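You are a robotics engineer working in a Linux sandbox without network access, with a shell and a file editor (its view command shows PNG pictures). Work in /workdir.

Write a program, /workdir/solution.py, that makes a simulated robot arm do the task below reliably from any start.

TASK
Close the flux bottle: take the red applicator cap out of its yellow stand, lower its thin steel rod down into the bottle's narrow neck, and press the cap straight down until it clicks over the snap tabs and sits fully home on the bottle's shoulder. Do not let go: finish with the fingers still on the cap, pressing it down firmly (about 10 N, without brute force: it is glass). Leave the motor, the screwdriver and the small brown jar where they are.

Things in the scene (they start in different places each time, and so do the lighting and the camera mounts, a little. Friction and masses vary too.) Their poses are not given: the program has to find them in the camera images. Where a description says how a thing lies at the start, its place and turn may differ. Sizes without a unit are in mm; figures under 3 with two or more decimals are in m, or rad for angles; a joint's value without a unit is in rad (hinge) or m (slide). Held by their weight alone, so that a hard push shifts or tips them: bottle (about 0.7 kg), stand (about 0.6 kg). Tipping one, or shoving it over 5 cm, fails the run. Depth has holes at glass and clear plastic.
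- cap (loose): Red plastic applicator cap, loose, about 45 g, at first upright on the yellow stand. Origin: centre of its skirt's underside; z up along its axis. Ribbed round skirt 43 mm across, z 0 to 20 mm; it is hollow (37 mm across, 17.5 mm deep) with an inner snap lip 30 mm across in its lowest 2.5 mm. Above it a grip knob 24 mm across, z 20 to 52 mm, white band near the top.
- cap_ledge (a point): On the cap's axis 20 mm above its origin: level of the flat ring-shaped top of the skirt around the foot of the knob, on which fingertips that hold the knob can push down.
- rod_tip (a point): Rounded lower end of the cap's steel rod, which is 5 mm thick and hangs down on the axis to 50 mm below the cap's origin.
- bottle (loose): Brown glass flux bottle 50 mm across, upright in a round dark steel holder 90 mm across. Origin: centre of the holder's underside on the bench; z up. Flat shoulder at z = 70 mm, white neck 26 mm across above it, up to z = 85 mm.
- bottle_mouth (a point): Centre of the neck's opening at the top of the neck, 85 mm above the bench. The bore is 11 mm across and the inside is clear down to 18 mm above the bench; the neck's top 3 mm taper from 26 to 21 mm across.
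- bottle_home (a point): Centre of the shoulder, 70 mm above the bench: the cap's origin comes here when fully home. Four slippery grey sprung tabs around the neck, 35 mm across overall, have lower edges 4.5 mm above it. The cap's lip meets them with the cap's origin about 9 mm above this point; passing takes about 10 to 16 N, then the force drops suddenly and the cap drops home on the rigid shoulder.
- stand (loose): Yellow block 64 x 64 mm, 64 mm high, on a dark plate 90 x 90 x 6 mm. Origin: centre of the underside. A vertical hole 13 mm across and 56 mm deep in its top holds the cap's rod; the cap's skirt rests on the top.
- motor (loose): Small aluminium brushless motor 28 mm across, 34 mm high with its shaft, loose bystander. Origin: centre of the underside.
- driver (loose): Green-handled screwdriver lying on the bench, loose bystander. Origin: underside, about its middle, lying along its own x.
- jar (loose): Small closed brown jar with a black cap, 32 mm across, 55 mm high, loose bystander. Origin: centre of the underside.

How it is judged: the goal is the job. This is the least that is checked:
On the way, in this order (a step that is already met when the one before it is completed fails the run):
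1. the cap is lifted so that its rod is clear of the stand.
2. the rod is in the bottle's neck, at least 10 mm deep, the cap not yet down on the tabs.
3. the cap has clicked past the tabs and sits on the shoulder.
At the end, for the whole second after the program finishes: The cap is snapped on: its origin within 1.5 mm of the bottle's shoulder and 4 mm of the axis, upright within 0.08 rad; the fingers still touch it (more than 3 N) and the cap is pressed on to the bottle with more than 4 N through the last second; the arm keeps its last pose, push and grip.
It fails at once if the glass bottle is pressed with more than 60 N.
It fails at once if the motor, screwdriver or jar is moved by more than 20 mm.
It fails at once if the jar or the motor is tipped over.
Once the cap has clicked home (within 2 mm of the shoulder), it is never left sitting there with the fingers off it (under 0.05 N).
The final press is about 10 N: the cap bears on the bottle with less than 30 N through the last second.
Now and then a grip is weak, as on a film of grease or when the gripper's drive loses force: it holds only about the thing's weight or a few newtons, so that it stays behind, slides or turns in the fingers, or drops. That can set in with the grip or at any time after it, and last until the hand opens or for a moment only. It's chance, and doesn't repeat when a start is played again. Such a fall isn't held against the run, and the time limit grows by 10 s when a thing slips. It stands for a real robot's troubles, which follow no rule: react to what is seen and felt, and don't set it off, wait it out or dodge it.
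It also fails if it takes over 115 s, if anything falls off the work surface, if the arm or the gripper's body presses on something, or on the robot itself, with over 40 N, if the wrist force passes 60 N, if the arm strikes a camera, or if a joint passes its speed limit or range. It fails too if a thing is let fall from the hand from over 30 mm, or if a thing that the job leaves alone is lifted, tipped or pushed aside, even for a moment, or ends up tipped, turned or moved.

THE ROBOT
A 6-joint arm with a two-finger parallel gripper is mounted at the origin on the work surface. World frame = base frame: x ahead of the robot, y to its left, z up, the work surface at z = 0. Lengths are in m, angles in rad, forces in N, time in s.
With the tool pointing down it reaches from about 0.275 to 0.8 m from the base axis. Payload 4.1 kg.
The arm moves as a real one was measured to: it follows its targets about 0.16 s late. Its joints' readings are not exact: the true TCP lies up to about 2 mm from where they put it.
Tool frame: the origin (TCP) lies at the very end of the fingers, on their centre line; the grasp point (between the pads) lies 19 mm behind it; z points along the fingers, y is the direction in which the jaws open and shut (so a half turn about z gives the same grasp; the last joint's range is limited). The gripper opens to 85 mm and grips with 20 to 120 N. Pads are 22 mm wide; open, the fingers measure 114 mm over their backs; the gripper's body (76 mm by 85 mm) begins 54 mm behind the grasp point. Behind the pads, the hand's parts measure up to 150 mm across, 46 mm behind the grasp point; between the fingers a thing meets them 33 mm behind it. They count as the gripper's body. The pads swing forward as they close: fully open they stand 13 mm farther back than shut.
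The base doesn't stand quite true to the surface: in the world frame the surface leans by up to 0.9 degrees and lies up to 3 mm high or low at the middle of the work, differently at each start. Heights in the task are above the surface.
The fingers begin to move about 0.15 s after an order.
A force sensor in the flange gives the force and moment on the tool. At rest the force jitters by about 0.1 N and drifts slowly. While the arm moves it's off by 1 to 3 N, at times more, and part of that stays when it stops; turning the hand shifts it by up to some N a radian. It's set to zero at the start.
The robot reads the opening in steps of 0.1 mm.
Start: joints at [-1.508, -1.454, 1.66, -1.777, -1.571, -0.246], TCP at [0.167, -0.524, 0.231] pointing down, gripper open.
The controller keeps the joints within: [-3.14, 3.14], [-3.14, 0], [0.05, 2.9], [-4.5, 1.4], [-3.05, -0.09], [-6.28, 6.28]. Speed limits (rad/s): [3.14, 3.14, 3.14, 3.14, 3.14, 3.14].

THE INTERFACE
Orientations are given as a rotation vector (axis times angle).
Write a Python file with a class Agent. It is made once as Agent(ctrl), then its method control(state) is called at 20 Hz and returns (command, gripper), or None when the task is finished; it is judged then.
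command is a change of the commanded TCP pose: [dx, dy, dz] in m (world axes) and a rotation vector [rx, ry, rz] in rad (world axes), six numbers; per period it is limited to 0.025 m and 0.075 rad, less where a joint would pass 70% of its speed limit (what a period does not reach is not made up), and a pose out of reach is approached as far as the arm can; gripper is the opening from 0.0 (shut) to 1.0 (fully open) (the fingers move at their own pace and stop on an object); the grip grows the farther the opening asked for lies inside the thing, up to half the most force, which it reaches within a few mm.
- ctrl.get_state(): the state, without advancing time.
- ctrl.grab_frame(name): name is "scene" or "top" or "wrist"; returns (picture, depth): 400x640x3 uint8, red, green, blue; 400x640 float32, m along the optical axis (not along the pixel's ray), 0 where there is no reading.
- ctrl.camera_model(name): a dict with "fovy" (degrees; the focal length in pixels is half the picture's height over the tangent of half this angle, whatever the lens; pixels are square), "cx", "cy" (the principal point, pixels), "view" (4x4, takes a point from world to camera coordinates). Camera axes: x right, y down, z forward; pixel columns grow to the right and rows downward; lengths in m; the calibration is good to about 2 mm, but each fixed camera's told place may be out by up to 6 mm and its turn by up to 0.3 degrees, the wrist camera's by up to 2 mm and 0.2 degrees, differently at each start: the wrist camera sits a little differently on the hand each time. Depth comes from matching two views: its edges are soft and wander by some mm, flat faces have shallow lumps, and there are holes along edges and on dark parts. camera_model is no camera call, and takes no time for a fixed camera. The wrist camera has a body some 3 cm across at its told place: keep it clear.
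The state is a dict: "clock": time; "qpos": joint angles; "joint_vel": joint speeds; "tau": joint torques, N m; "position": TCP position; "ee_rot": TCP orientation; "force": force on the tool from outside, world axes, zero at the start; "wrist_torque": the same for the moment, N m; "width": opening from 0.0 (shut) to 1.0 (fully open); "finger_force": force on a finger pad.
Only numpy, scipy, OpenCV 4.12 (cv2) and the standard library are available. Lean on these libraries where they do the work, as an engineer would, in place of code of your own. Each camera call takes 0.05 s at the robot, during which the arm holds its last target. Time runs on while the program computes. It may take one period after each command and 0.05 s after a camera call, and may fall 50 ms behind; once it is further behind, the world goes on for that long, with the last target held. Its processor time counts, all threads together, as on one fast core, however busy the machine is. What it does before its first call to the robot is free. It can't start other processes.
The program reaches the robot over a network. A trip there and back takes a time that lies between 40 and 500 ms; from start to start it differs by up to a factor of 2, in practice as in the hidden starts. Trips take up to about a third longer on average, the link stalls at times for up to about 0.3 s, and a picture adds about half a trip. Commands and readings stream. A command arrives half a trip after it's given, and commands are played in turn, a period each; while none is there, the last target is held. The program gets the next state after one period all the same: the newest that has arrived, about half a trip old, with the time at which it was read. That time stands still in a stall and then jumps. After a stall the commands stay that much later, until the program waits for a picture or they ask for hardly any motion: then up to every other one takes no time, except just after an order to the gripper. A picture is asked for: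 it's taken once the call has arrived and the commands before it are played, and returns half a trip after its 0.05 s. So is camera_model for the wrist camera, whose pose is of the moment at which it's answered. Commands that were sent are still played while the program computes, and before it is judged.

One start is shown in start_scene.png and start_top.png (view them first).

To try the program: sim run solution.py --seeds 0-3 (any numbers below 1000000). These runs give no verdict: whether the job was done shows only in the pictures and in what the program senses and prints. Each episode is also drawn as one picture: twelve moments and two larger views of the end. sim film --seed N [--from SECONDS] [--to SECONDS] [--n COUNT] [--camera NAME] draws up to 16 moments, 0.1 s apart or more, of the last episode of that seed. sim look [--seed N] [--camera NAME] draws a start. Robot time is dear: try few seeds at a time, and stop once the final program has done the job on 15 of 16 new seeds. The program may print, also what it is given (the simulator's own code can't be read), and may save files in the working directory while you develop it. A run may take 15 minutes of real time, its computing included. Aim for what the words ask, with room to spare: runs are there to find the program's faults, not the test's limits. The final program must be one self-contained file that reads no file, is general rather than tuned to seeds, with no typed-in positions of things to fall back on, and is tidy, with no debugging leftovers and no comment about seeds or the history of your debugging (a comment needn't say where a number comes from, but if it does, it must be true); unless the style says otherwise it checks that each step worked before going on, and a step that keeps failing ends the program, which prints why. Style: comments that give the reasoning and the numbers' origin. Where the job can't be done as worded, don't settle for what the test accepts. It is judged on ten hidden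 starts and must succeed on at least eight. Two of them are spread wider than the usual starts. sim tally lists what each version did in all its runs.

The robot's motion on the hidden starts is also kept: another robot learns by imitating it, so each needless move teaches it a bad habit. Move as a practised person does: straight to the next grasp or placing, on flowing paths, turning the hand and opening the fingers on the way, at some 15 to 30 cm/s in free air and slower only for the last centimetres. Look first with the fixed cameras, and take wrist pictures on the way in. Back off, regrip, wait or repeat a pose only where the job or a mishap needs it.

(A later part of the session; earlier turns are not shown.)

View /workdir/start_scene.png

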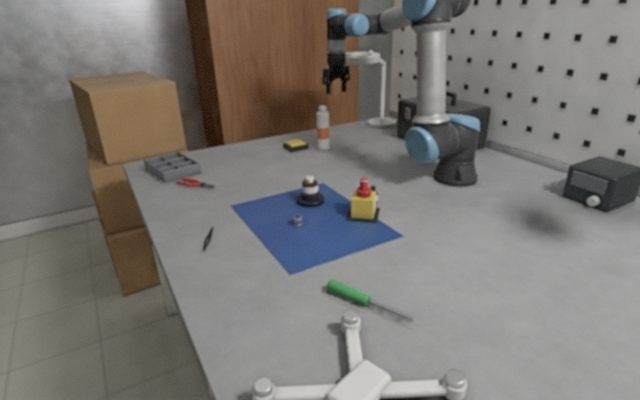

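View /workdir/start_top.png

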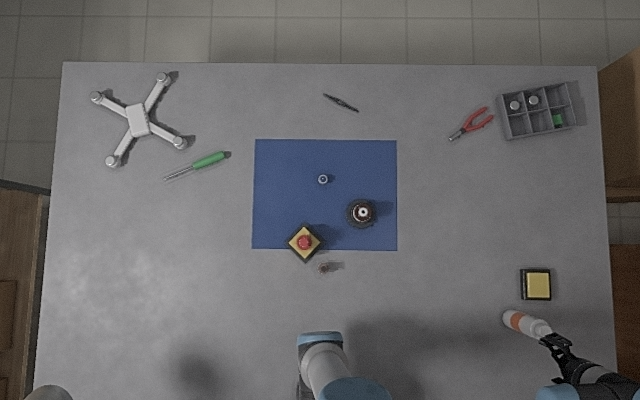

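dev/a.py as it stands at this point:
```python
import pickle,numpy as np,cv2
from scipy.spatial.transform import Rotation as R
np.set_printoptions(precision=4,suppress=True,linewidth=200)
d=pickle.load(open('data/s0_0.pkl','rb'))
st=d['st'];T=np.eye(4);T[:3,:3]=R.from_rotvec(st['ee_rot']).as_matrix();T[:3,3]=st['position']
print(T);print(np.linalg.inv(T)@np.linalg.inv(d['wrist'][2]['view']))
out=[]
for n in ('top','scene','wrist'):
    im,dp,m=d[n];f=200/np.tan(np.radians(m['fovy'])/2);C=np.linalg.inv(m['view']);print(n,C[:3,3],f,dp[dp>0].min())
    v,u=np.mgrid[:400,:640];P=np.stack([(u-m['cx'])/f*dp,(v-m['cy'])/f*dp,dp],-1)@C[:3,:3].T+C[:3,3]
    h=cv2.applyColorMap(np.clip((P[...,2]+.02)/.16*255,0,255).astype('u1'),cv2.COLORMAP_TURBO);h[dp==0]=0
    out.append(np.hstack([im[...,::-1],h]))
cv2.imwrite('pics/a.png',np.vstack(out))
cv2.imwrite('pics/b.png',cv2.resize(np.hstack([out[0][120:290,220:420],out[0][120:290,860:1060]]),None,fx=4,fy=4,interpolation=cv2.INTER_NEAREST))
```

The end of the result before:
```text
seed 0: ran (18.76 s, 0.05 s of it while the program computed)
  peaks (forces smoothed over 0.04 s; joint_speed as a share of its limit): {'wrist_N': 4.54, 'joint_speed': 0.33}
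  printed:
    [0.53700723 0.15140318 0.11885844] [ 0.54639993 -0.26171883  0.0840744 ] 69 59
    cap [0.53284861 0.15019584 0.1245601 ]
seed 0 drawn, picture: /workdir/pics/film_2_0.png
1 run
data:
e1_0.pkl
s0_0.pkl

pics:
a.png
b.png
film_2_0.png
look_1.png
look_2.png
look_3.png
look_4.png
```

```bash
cd /workdir; cat > dev/a.py <<'E'
import pickle,numpy as np,cv2
from scipy.spatial.transform import Rotation as R
np.set_printoptions(precision=4,suppress=True,linewidth=200)
log,pics=pickle.load(open('data/e1_0.pkl','rb'))
out=[]
for n,im,dp,m,st,st2 in pics:
    if n!='wrist':continue
    T=np.eye(4);T[:3,:3]=R.from_rotvec(st['ee_rot']).as_matrix();T[:3,3]=st['position']
    print((np.linalg.inv(T)@np.linalg.inv(m['view']))[:3].ravel(),st['clock'],st['position'],st2['position'])
    f=200/np.tan(np.radians(m['fovy'])/2);C=np.linalg.inv(m['view'])
    v,u=np.mgrid[:400,:640];P=np.stack([(u-m['cx'])/f*dp,(v-m['cy'])/f*dp,dp],-1)@C[:3,:3].T+C[:3,3]
    h=cv2.applyColorMap(np.clip((P[...,2]+.01)/.25*255,0,255).astype('u1'),cv2.COLORMAP_TURBO);h[dp==0]=0
    out.append(np.hstack([cv2.resize(x[100:330,230:490],None,fx=3,fy=3,interpolation=cv2.INTER_NEAREST) for x in (im[...,::-1],h)]))
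cv2.imwrite('pics/a.png',np.vstack(out[:2]));cv2.imwrite('pics/b.png',np.vstack(out[3:]))
for i,(st,p,g) in enumerate(log):
    if i%3==0 or 125<i<150: print(i,'%.2f'%st['clock'],p*1e3,(st['position']-p)*1e3,st['force'].round(1),'%.1f %.1f'%(st['width']*85,st['finger_force']),g)
E
python3 dev/a.py
```

View /workdir/pics/a.png

View /workdir/pics/b.png

View /workdir/pics/film_2_0.png

```text
[-0.0001 -0.9555 -0.2949  0.0755  1.      0.0002 -0.0009 -0.0233  0.0009 -0.2949  0.9555 -0.142 ] 5.8917 [0.537  0.1514 0.165 ] [0.537  0.1514 0.165 ]
[-0.0001 -0.9555 -0.2949  0.0755  1.      0.0002 -0.0009 -0.0233  0.0009 -0.2949  0.9555 -0.1419] 8.1833 [0.5329 0.1502 0.0956] [0.5329 0.1502 0.0956]
[-0.0001 -0.9555 -0.2948  0.0755  1.      0.0002 -0.0009 -0.0233  0.0009 -0.2948  0.9555 -0.142 ] 10.0167 [0.5329 0.1502 0.0956] [0.5329 0.1502 0.0956]
[-0.0001 -0.9555 -0.2948  0.0755  1.      0.0002 -0.0009 -0.0233  0.0009 -0.2948  0.9555 -0.142 ] 14.5583 [ 0.5264 -0.2677  0.1875] [ 0.5264 -0.2677  0.1875]
[-0.0001 -0.9555 -0.2949  0.0755  1.      0.0002 -0.0009 -0.0233  0.0009 -0.2949  0.9555 -0.142 ] 16.4 [ 0.5464 -0.2617  0.1775] [ 0.5464 -0.2617  0.1775]
0 0.00 [ 167.1604 -523.9403  231.2962] [-0.0106 -0.0193 -0.0001] [0. 0. 0.] 85.0 0.0 1.0
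3 0.52 [ 167.7821 -522.805   231.3024] [-0.619  -1.1623  0.0065] [ 0.3 -0.2 -0. ] 85.0 0.0 1.0
6 0.67 [ 170.3158 -518.1785  231.3278] [-3.1622 -5.7919 -0.0253] [-0.2  0.1  0.1] 85.0 0.0 1.0
9 0.85 [ 175.7542 -508.2479  231.3822] [ -8.5731 -15.7001  -0.0734] [ 0.  -0.2  0.1] 85.0 0.0 1.0
12 0.97 [ 184.7309 -491.8563  231.4721] [-17.3579 -31.7265  -0.169 ] [-0.  -0.1 -0.2] 85.0 0.0 1.0
15 1.16 [ 197.5585 -468.4331  231.6006] [-28.3171 -51.6937  -0.3073] [-0.2 -0.5 -0.3] 85.0 0.0 1.0
18 1.27 [ 214.2673 -437.9226  231.7679] [-42.0301 -76.749   -0.4662] [-1.  -0.7  0.5] 85.0 0.0 1.0
21 1.40 [ 234.6438 -400.715   231.972 ] [ -57.08   -104.3086   -0.5851] [-0.7  1.6 -1.1] 85.0 0.0 1.0
24 1.62 [ 258.2691 -357.5751  232.2086] [ -65.4491 -119.8733   -0.6079] [-1.3  0.3  0.6] 85.0 0.0 1.0
27 1.76 [ 284.5574 -309.5724  232.4718] [ -77.35   -141.9539   -0.6565] [-1.9  0.6 -1.8] 85.0 0.0 1.0
30 1.88 [ 312.7947 -258.0109  232.7546] [ -90.0636 -165.5563   -0.7153] [-1.2 -0.7 -0.8] 85.0 0.0 1.0
33 2.02 [ 342.177  -204.3584  233.0489] [-100.1667 -184.528    -0.7648] [-2.5 -0.4  0. ] 85.0 0.0 1.0
36 2.19 [ 371.8492 -150.1767  233.346 ] [-100.8815 -186.5852   -0.7626] [-4.2 -0.2 -0.4] 85.0 0.0 1.0
39 2.31 [400.9432 -97.0509 233.6374] [-108.8477 -201.6361   -0.879 ] [-3.4  1.2  1.9] 85.0 0.0 1.0
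42 2.46 [428.6165 -46.5192 233.9145] [-107.9162 -200.466    -0.9342] [-4.6 -0.2 -1.4] 85.0 0.0 1.0
45 2.61 [454.0909  -0.0027 234.1696] [-103.9749 -193.5934   -0.9388] [-5.  -1.4 -0.9] 85.0 0.0 1.0
48 2.82 [476.6909  41.265  234.396 ] [ -86.0155 -160.7468   -0.7225] [-4.6  0.5 -0. ] 85.0 0.0 1.0
51 2.97 [495.882   76.3082 234.5882] [ -83.5642 -154.842    -0.7162] [-5.8 -1.1  0.7] 85.0 0.0 1.0
54 3.06 [511.3095 104.479  234.7426] [ -84.3742 -156.5604   -0.6375] [-5.7 -1.6  1.5] 85.0 0.0 1.0
57 3.24 [522.837  125.5282 234.8581] [ -65.9594 -122.926    -0.354 ] [-6.2 -2.8  0.5] 85.0 0.0 1.0
60 3.38 [530.5845 139.6751 234.9357] [-52.933  -98.671   -0.2236] [-7.4 -2.4 -1.1] 85.0 0.0 1.0
63 3.56 [534.9673 147.6782 234.9796] [-35.7911 -66.6904  -0.1311] [-6.5 -5.  -1.1] 85.0 0.0 1.0
66 3.66 [536.7345 150.9051 234.9973] [-27.527  -51.2401  -0.113 ] [-8.5 -3.5 -1.2] 85.0 0.0 1.0
69 3.83 [537.0072 151.4032 235.    ] [-14.8376 -27.5961  -0.0687] [-6.7 -3.4 -0. ] 85.0 0.0 1.0
72 3.98 [537.0072 151.4032 233.1372] [ -6.7437 -12.5304   1.8106] [-8.8 -2.9  0.6] 85.0 0.0 1.0
75 4.14 [537.0072 151.4032 223.5844] [-2.2669 -4.1771 11.4413] [-8.1 -4.5 -0.6] 85.0 0.0 1.0
78 4.29 [537.0072 151.4032 206.5189] [-0.5075 -0.9551 28.4625] [-8.1 -3.6 -0.6] 85.0 0.0 1.0
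81 4.38 [537.0072 151.4032 187.2208] [-0.1716 -0.321  47.7457] [-8.6 -4.  -1. ] 85.0 0.0 1.0
84 4.56 [537.0072 151.4032 172.2461] [ 0.055  -0.0342 60.4606] [-7.8 -3.  -0.3] 85.0 0.0 1.0
87 4.75 [537.0072 151.4032 165.5992] [ 0.1601 -0.0048 54.4784] [-8.5 -4.9  0.8] 85.0 0.0 1.0
90 4.83 [537.0072 151.4032 165.    ] [ 0.1852 -0.004  46.0697] [-8.  -3.7 -0.3] 85.0 0.0 0.6
93 5.07 [537.0072 151.4032 165.    ] [ 0.0785 -0.0042 18.2684] [-7.8 -4.5 -1.5] 85.0 0.0 0.6
96 5.16 [537.0072 151.4032 165.    ] [ 0.0186 -0.0159  9.8727] [-10.   -4.6  -1.7] 85.0 0.0 0.6
99 6.22 [536.9861 151.397  164.6467] [ 0.0255 -0.0004  0.3586] [-8.3 -3.7 -0.4] 51.0 0.0 0.6
102 6.38 [536.7389 151.3253 160.5197] [0.2759 0.0714 4.4867] [-8.2 -3.6 -0.3] 51.0 0.0 0.6
105 6.48 [536.1344 151.1498 150.4262] [ 0.8817  0.26   14.5858] [-8.2 -3.6 -0.1] 51.0 0.0 0.6
108 6.69 [535.2513 150.8934 135.68  ] [ 1.7752  0.4972 29.1777] [-7.8 -3.4  0.1] 51.0 0.0 0.6
111 6.83 [534.2901 150.6143 119.6293] [ 2.6602  0.7446 43.3965] [-7.9 -3.5  0.2] 51.0 0.0 0.6
114 6.99 [533.4817 150.3796 106.131 ] [ 3.0607  0.8524 49.221 ] [-7.9 -3.6  0.4] 51.0 0.0 0.6
117 7.13 [532.9962 150.2387  98.0248] [ 2.853   0.7895 45.7884] [-8.8 -3.   1.2] 51.0 0.0 0.6
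120 7.28 [532.8514 150.1967  95.6072] [ 2.1444  0.5778 33.5941] [-7.7 -3.8 -0.3] 51.0 0.0 0.6
123 7.42 [532.8486 150.1958  95.5601] [ 1.3196  0.362  21.1704] [-8.9 -3.1 -0.3] 51.0 0.0 0.6
126 7.59 [532.8486 150.1958  95.5601] [0.5468 0.1444 9.0147] [-7.9 -3.3 -0.8] 51.0 0.0 0.6
127 7.64 [532.8486 150.1958  95.5601] [0.3535 0.1031 6.2349] [-8.  -3.4 -0.6] 51.0 0.0 0.6
128 7.69 [532.8486 150.1958  95.5601] [0.2103 0.0536 4.0548] [-8.2 -2.9 -0.1] 51.0 0.0 0.2
129 8.55 [532.8486 150.1958  95.5601] [ 0.005  -0.014   0.0057] [-7.9 -3.3  0. ] 51.0 0.0 0.2
130 8.59 [532.8486 150.1958  95.5601] [ 0.0072 -0.0042  0.0133] [-7.7 -3.3  0.2] 51.0 0.0 0.2
131 8.64 [532.8486 150.1958  95.5601] [ 0.0064 -0.0042  0.0161] [-7.9 -3.4  0.2] 51.0 0.0 0.2
132 8.69 [532.8486 150.1958  95.5601] [ 0.0089 -0.0041  0.0109] [-7.8 -3.3  0.3] 51.0 0.0 0.2
133 8.73 [532.8486 150.1958  95.5601] [-0.0017 -0.0077  0.0069] [-7.5 -3.4  0.2] 51.0 0.0 0.2
134 8.78 [532.8486 150.1958  95.5601] [0.0071 0.0023 0.0109] [-7.6 -3.2  0.1] 51.0 0.0 0.2
135 8.82 [532.8486 150.1958  95.5601] [ 0.0146 -0.004   0.0161] [-8.  -3.3 -0.1] 51.0 0.0 0.2
136 8.87 [532.8486 150.1958  95.5601] [ 0.0057 -0.0075  0.0097] [-7.8 -3.4  0.1] 51.0 0.0 0.2
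137 8.92 [532.8486 150.1958  95.5601] [ 0.0031 -0.0043  0.0057] [-7.9 -3.5  0.1] 51.0 0.0 0.2
138 8.97 [532.8486 150.1958  95.5601] [ 0.013  -0.004   0.0185] [-7.8 -3.5  0.2] 49.6 0.0 0.2
139 9.02 [532.8486 150.1958  95.5601] [0.0063 0.0022 0.0044] [-7.6 -3.4  0.2] 42.7 0.0 0.2
140 9.05 [532.8486 150.1958  95.5601] [ 0.004  -0.0076  0.0121] [-7.7 -3.6 -0.1] 37.8 0.0 0.2
141 9.08 [532.8486 150.1958  95.5601] [ 0.0157 -0.0137  0.0096] [-7.9 -3.4  0.1] 32.9 0.0 0.2
142 9.13 [532.8486 150.1958  95.5601] [ 0.005  -0.014   0.0057] [-7.8 -3.4  0.1] 25.3 0.0 0.2
143 9.22 [532.8486 150.1958  95.5601] [0.1668 0.0072 0.2383] [-7.9 -3.7  2.9] 22.0 58.6 0.2
144 9.28 [532.8486 150.1958  95.5601] [0.1666 0.0138 0.2383] [-7.8 -3.2  3.3] 22.0 58.6 0.2
145 9.35 [532.8486 150.1958  95.5601] [0.1675 0.0105 0.2447] [-7.6 -3.6  3. ] 22.0 58.6 0.2
146 9.40 [532.8486 150.1958  95.5601] [0.1675 0.0105 0.2447] [-7.5 -3.6  0.6] 22.3 47.5 0.2
147 9.43 [532.8486 150.1958  95.5601] [ 0.0646 -0.0056  0.123 ] [-7.8 -3.8  0.4] 23.3 13.9 0.2
148 9.45 [532.8486 150.1958  95.6212] [ 0.0467 -0.0094  0.0245] [-7.9 -3.7  0.8] 23.4 10.0 0.2
149 10.40 [532.8486 150.1958  96.018 ] [ 0.0582 -0.0091 -0.3803] [-7.9 -3.8  0.8] 23.5 7.0 0.2
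150 10.47 [532.8486 150.1958  97.0048] [ 0.0541 -0.0092 -1.384 ] [-7.7 -3.6  1.1] 23.5 7.0 0.2
153 10.62 [532.8486 150.1958 104.8765] [ 0.0539 -0.0028 -9.2429] [-8.1 -3.7  0.9] 23.5 7.0 0.2
156 10.75 [532.8486 150.1958 120.3288] [  0.054   -0.0059 -24.6988] [-8.2 -3.6  0.7] 23.5 7.0 0.2
159 10.87 [532.8486 150.1958 140.5601] [ -0.0586   0.0003 -44.6987] [-8.3 -3.8 -0.3] 23.5 6.9 0.2
162 11.05 [532.8486 150.1958 160.7914] [ -0.1015  -0.0268 -59.7926] [-7.1 -3.5 -1.3] 23.5 6.9 0.2
165 11.20 [532.8486 150.1958 176.2437] [ -0.0478  -0.0123 -63.5333] [-9.3 -2.5 -2.3] 23.5 6.9 0.2
168 11.37 [532.8486 150.1958 184.1154] [  0.0821  -0.0084 -51.4924] [-8.8 -4.4 -0.8] 23.5 6.9 0.2
171 11.53 [532.8486 150.1958 185.5601] [  0.1845   0.0012 -31.8234] [-8.6 -3.7 -1.5] 23.5 6.9 0.2
174 11.68 [532.8244 148.6252 185.5676] [  0.2204   1.5755 -14.9577] [-8.3 -4.9 -0.1] 23.5 6.9 0.2
177 11.79 [532.677  139.0743 185.6133] [ 0.3415 11.1222 -6.6314] [-8.  -3.8 -1.1] 23.5 6.9 0.2
180 11.96 [532.3397 117.2128 185.7179] [ 0.5684 32.9836 -1.4677] [-6.9 -3.5 -1.1] 23.5 6.9 0.2
183 12.12 [531.797   82.0423 185.8863] [ 1.047  67.5172 -0.5103] [-7.5 -3.7 -1. ] 23.5 6.9 0.2
186 12.27 [531.0739  35.1826 186.1105] [  1.6742 109.5503  -0.5832] [-9.2 -2.2 -1.2] 23.5 6.9 0.2
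189 12.42 [530.2248 -19.8424 186.3738] [  2.3613 150.0044  -0.7602] [-9.7 -1.1 -1. ] 23.5 6.9 0.2
192 12.55 [529.3225 -78.3186 186.6537] [  3.0708 185.039   -0.9058] [-8.4 -1.1  0.7] 23.5 6.9 0.2
195 12.72 [ 528.447  -135.056   186.9252] [  3.6136 198.6994  -0.9523] [-9.2 -4.3 -1.4] 23.5 6.9 0.2
198 12.87 [ 527.6747 -185.1025  187.1647] [  3.9516 201.2525  -0.9182] [-9.1 -3.  -0.9] 23.5 6.9 0.2
201 13.00 [ 527.0675 -224.4581  187.3531] [  4.0153 191.6694  -0.9017] [-7.4 -4.6  0. ] 23.5 6.9 0.2
204 13.08 [ 526.6612 -250.789   187.4791] [  4.0201 186.0586  -0.9296] [-5.9 -3.1  0.1] 23.5 6.9 0.2
207 13.32 [ 526.4551 -264.1415  187.543 ] [  2.7103 110.6126  -0.476 ] [-7.2 -5.1 -0.7] 23.5 6.9 0.2
210 13.44 [ 526.4009 -267.656   187.5598] [ 1.9629 77.6451 -0.3399] [-9.5 -2.1  0.4] 23.5 6.9 0.2
213 13.60 [ 526.3999 -267.7188  187.5601] [ 1.0171 38.9809 -0.2057] [-8.4 -3.7 -1.9] 23.5 6.9 0.2
216 13.75 [ 526.3999 -267.7188  187.5601] [ 0.38   15.4458 -0.1457] [-8.1 -3.4 -0.4] 23.5 6.9 0.2
219 13.93 [ 526.3999 -267.7188  187.5601] [ 0.0384  3.0256 -0.0952] [-8.9 -4.4 -0.3] 23.5 6.9 0.2
222 14.07 [ 526.5017 -267.6883  187.5092] [-0.1166  0.4595 -0.0189] [-8.3 -2.9 -0.6] 23.5 6.9 0.2
225 14.97 [ 530.5975 -266.4596  185.4613] [-4.2084 -1.2418  2.0563] [-8.5 -3.  -0.6] 23.5 6.9 0.2
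228 15.18 [ 539.4675 -263.7985  181.0263] [-13.0749  -3.9059   6.4971] [-8.5 -3.  -0.4] 23.5 6.9 0.2
231 15.32 [ 545.69   -261.9318  177.915 ] [-19.1129  -5.6933   9.5572] [-8.5 -3.4 -0.6] 23.5 7.0 0.2
234 15.43 [ 546.3999 -261.7188  177.5601] [-19.2225  -5.7654   9.6004] [-8.3 -3.5 -0.4] 23.5 7.0 0.2
237 15.61 [ 546.3999 -261.7188  177.5601] [-13.2838  -4.0362   6.6751] [-7.6 -3.7 -0.2] 23.5 7.0 0.2
240 15.78 [ 546.3999 -261.7188  177.5601] [-4.8645 -1.4607  2.459 ] [-8.1 -2.9 -1.2] 23.5 7.0 0.2
243 15.90 [ 546.3999 -261.7188  177.5601] [-1.3356 -0.3541  0.5666] [-8.4 -3.1 -0.9] 23.5 7.0 0.2
```

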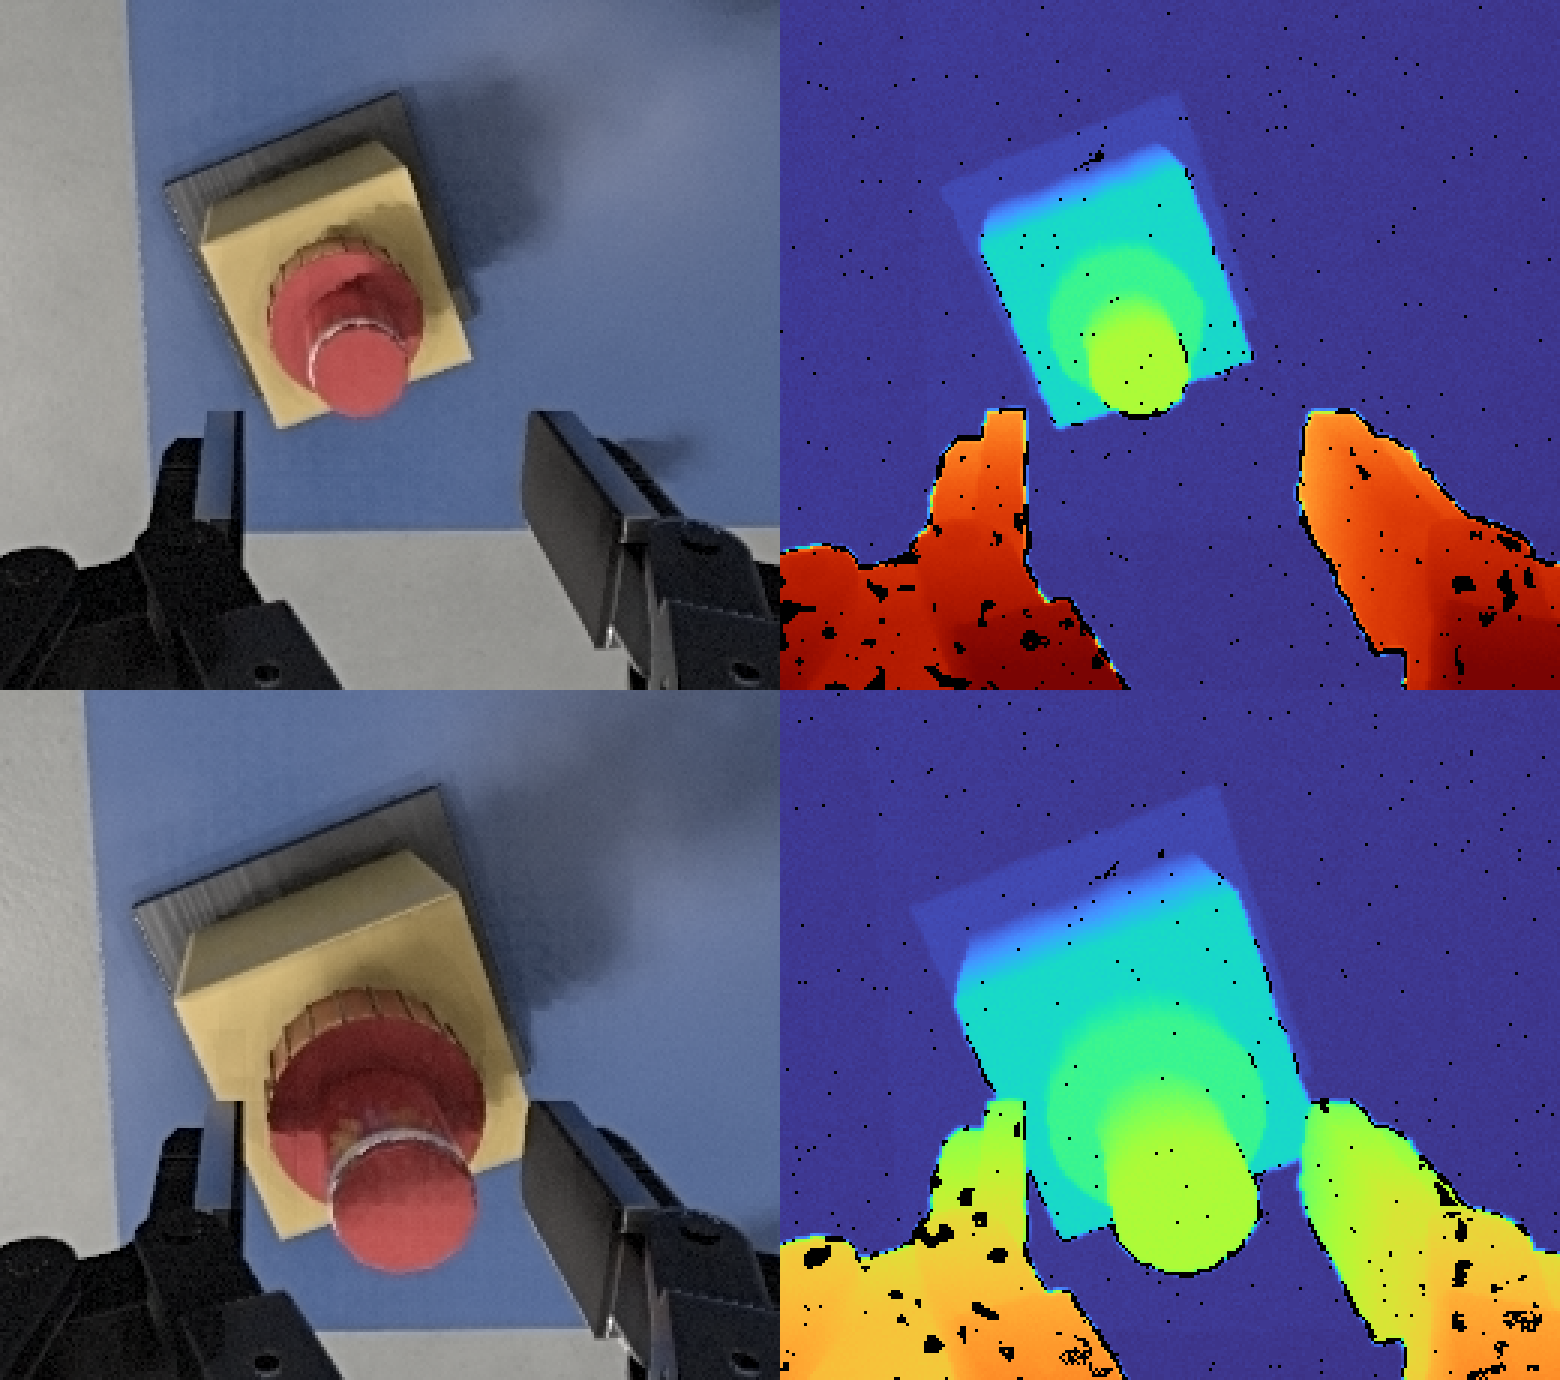

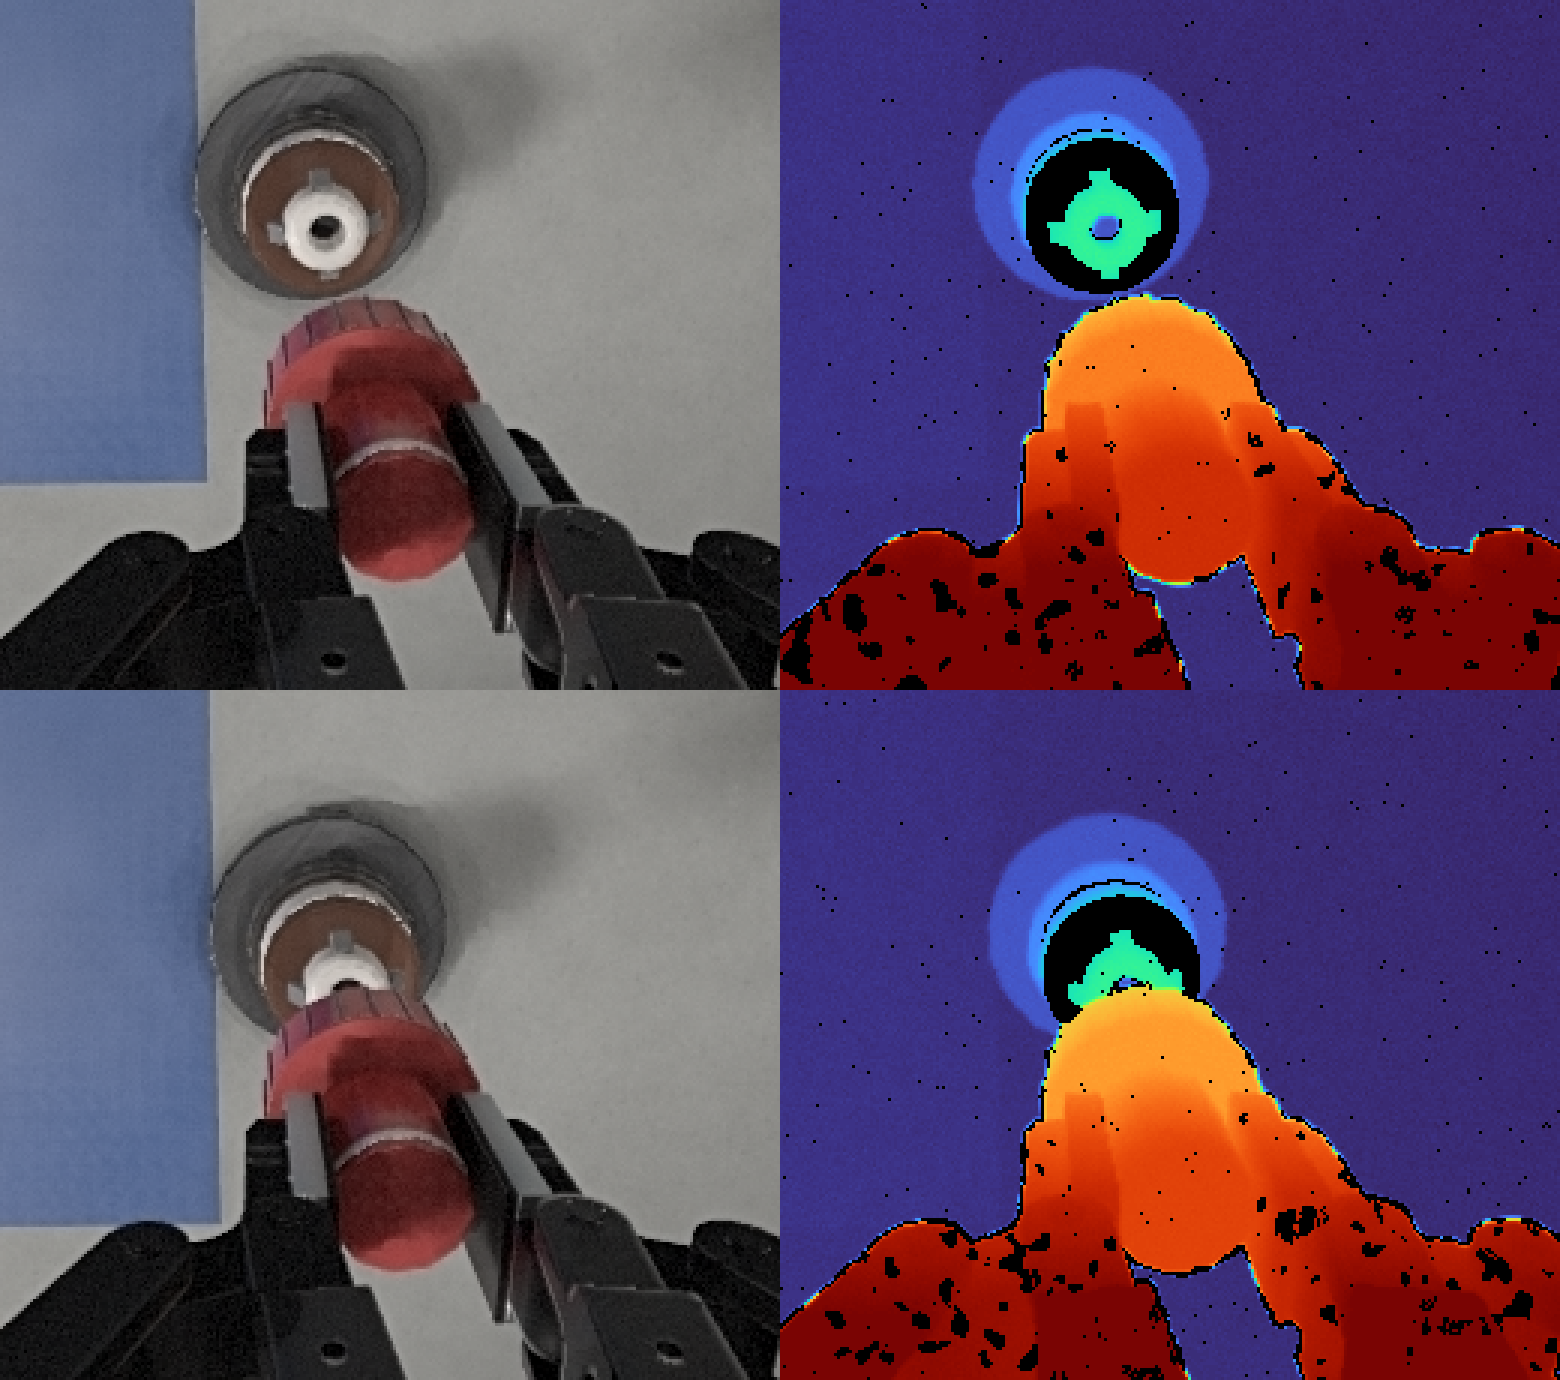

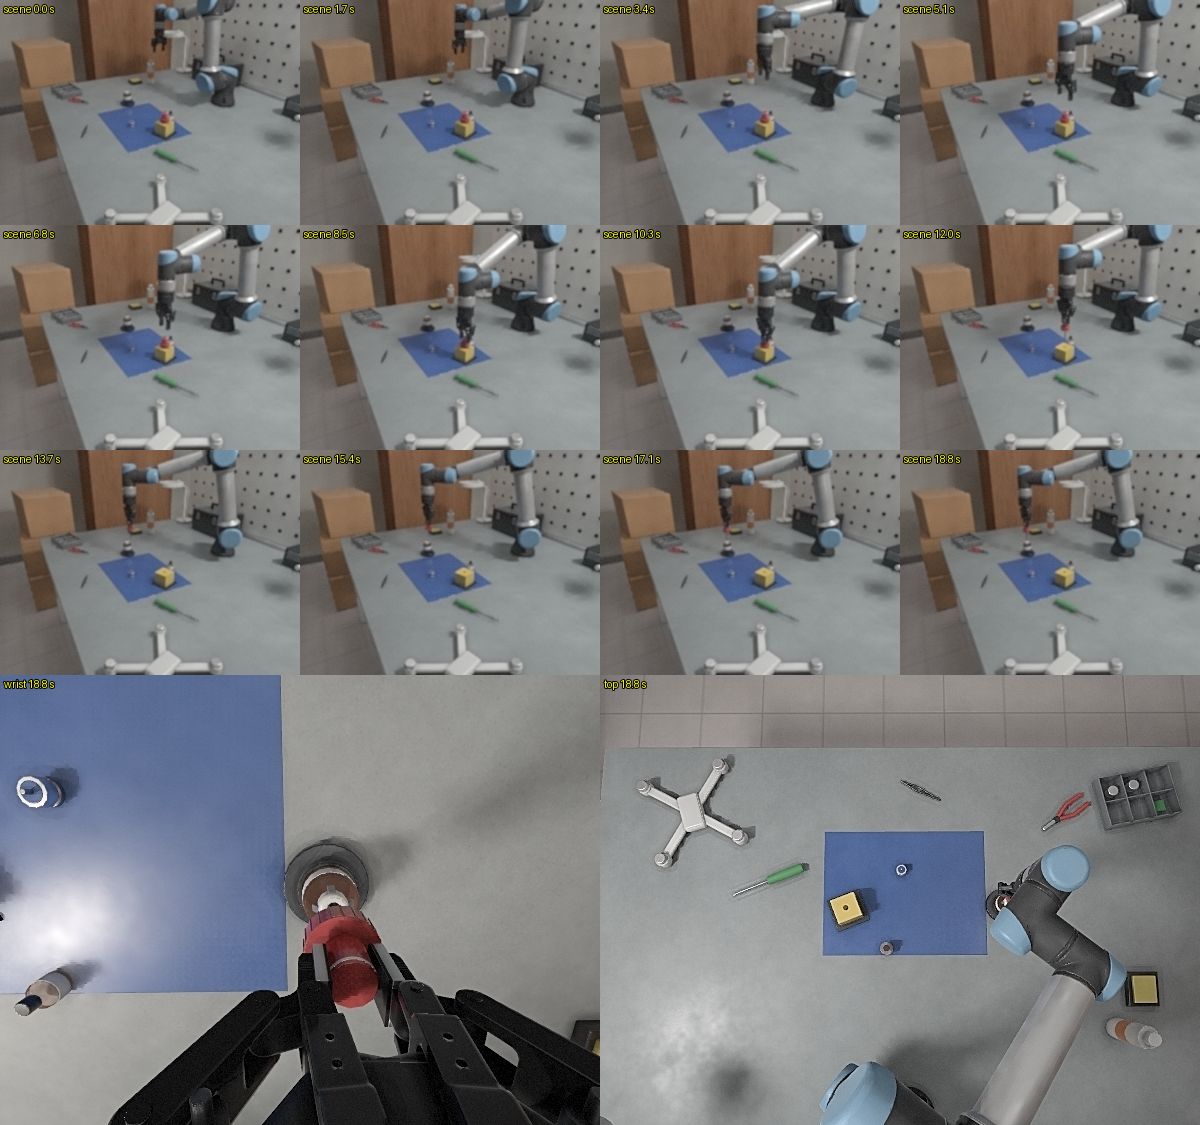

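```bash
cd /workdir; cat > dev/a.py <<'E'
import pickle,numpy as np,cv2
from scipy.spatial.transform import Rotation as R
from scipy.optimize import least_squares
np.set_printoptions(precision=2,suppress=True,linewidth=200)
log,pics=pickle.load(open('data/e1_0.pkl','rb'))
def cyl(r,z,R_,z0,z1):
    a=r-R_;b=np.maximum(z0-z,z-z1)
    return np.minimum(np.maximum(a,b),0)+np.hypot(np.maximum(a,0),np.maximum(b,0))
def sdf(P,o,a):
    d=P-o;z=d@a;r=np.linalg.norm(d-z[...,None]*a,axis=-1)
    return np.minimum(cyl(r,z,.0215,0,.02),cyl(r,z,.012,0,.052)),r,z
out=[];prof=[]
for k,(n,im,dp,m,st,st2) in enumerate(pics):
    if n=='scene':continue
    f=200/np.tan(np.radians(m['fovy'])/2);C=np.linalg.inv(m['view'])
    v,u=np.mgrid[:400,:640];P=np.stack([(u-m['cx'])/f*dp,(v-m['cy'])/f*dp,dp],-1)@C[:3,:3].T+C[:3,3]
    Q=P[(dp>0)&(abs(P[...,2])<.015)&(abs(P[...,0]-.55)<.25)&(abs(P[...,1])<.5)];w=np.ones(len(Q),bool)
    for t in (.01,.004,.003,.002):
        A=np.c_[Q[:,:2]-[.53,0],np.ones(len(Q))];c=np.linalg.lstsq(A[w],Q[w,2],rcond=None)[0];w=abs(A@c-Q[:,2])<t
    print('plane',np.degrees(c[:2]),c[2]*1e3,(A@c-Q[:,2])[w].std()*1e3)
    if n!='wrist':
        s=(dp>0)&(np.hypot(P[...,0]-.25,P[...,1]+.56)<.06);Q=P[s];Q=Q[(Q[:,2]<.22)&(Q[:,2]>.12)];print(np.percentile(Q,[5,50,95],axis=0)*1e3)
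        continue
    o=np.array([.5328,.1502,.0725]) if k<3 else st['position']-[0,0,.023]
    imf=im.astype(float)
    s=(dp>0)&(sdf(P,o,np.array([0,0,1.]))[0]<.004)&(imf[...,0]>1.3*imf[...,1])&(imf[...,0]>30)&(imf[...,1]<1.5*imf[...,2])
    ax=lambda x:np.r_[x[3:5],1]/np.linalg.norm(np.r_[x[3:5],1])
    r=least_squares(lambda x:sdf(P[s],x[:3],ax(x))[0]*1e3,np.r_[o,0,0],loss='cauchy',f_scale=.4,x_scale=[1e-3]*3+[.02]*2)
    x=r.x;print(k,x[:3]*1e3,(x[:3]-st['position'])*1e3,np.degrees(x[3:]),r.fun.std(),s.sum())
    e,rr,zz=sdf(P,x[:3],ax(x))
    h=cv2.applyColorMap(np.clip((e/.002+1)*128,0,255).astype('u1'),cv2.COLORMAP_JET);h[(dp==0)|(e>.004)]=0
    g=cv2.resize(im[150:310,290:420,::-1],None,fx=4,fy=4,interpolation=cv2.INTER_CUBIC)
    for R_,z in((.012,.052),(.0215,.02),(.0215,0),(.012,.02)):
        t=np.linspace(0,6.28,40);W=x[:3]+z*ax(x)+R_*np.c_[np.cos(t),np.sin(t),0*t];c=W@m['view'][:3,:3].T+m['view'][:3,3]
        for q in c: cv2.circle(g,(int((q[0]/q[2]*f+m['cx']-290+.5)*4),int((q[1]/q[2]*f+m['cy']-150+.5)*4)),1,(0,255,0),-1)
    out.append(np.vstack([g,cv2.resize(h[150:310,290:420],None,fx=4,fy=4,interpolation=cv2.INTER_NEAREST)]))
cv2.imwrite('pics/a.png',np.hstack([out[0],out[1],out[3]]))
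E
python3 dev/a.py
```

View /workdir/pics/a.png

```text
plane [-0.06  0.56] 4.179575600868943 1.108579621428566
[[ 205.9  -554.19  124.22]
 [ 228.33 -533.65  158.56]
 [ 245.39 -522.69  188.6 ]]
plane [0.03 0.31] 2.4432623892198637 0.7457274389320576
1 [530.87 149.26  67.02] [ -6.14  -2.14 -98.01] [ 0.   -0.25] 0.6644789322538928 2244
plane [0.01 0.28] 2.5247524152633076 0.6949199876069309
2 [530.8  149.39  66.95] [ -2.06  -0.8  -28.64] [ 0.15 -0.42] 0.5659253659437353 4700
plane [0.01 0.28] 2.5906628065818733 0.6962752224391499
3 [531.01 149.83  67.03] [ -1.89  -0.37 -28.6 ] [-0.08 -0.26] 0.8757925474324503 3952
plane [-0.16  0.53] 2.056199757103826 0.7715626401755055
4 [ 524.41 -268.14  158.96] [ -1.97  -0.43 -28.56] [ 0.15 -0.18] 0.8550373097618617 4130
plane [-0.16  0.53] 2.0843141836987664 0.7659611998196135
5 [ 544.44 -262.11  148.9 ] [ -1.95  -0.4  -28.63] [ 0.09 -0.22] 0.842701823564254 4164
```

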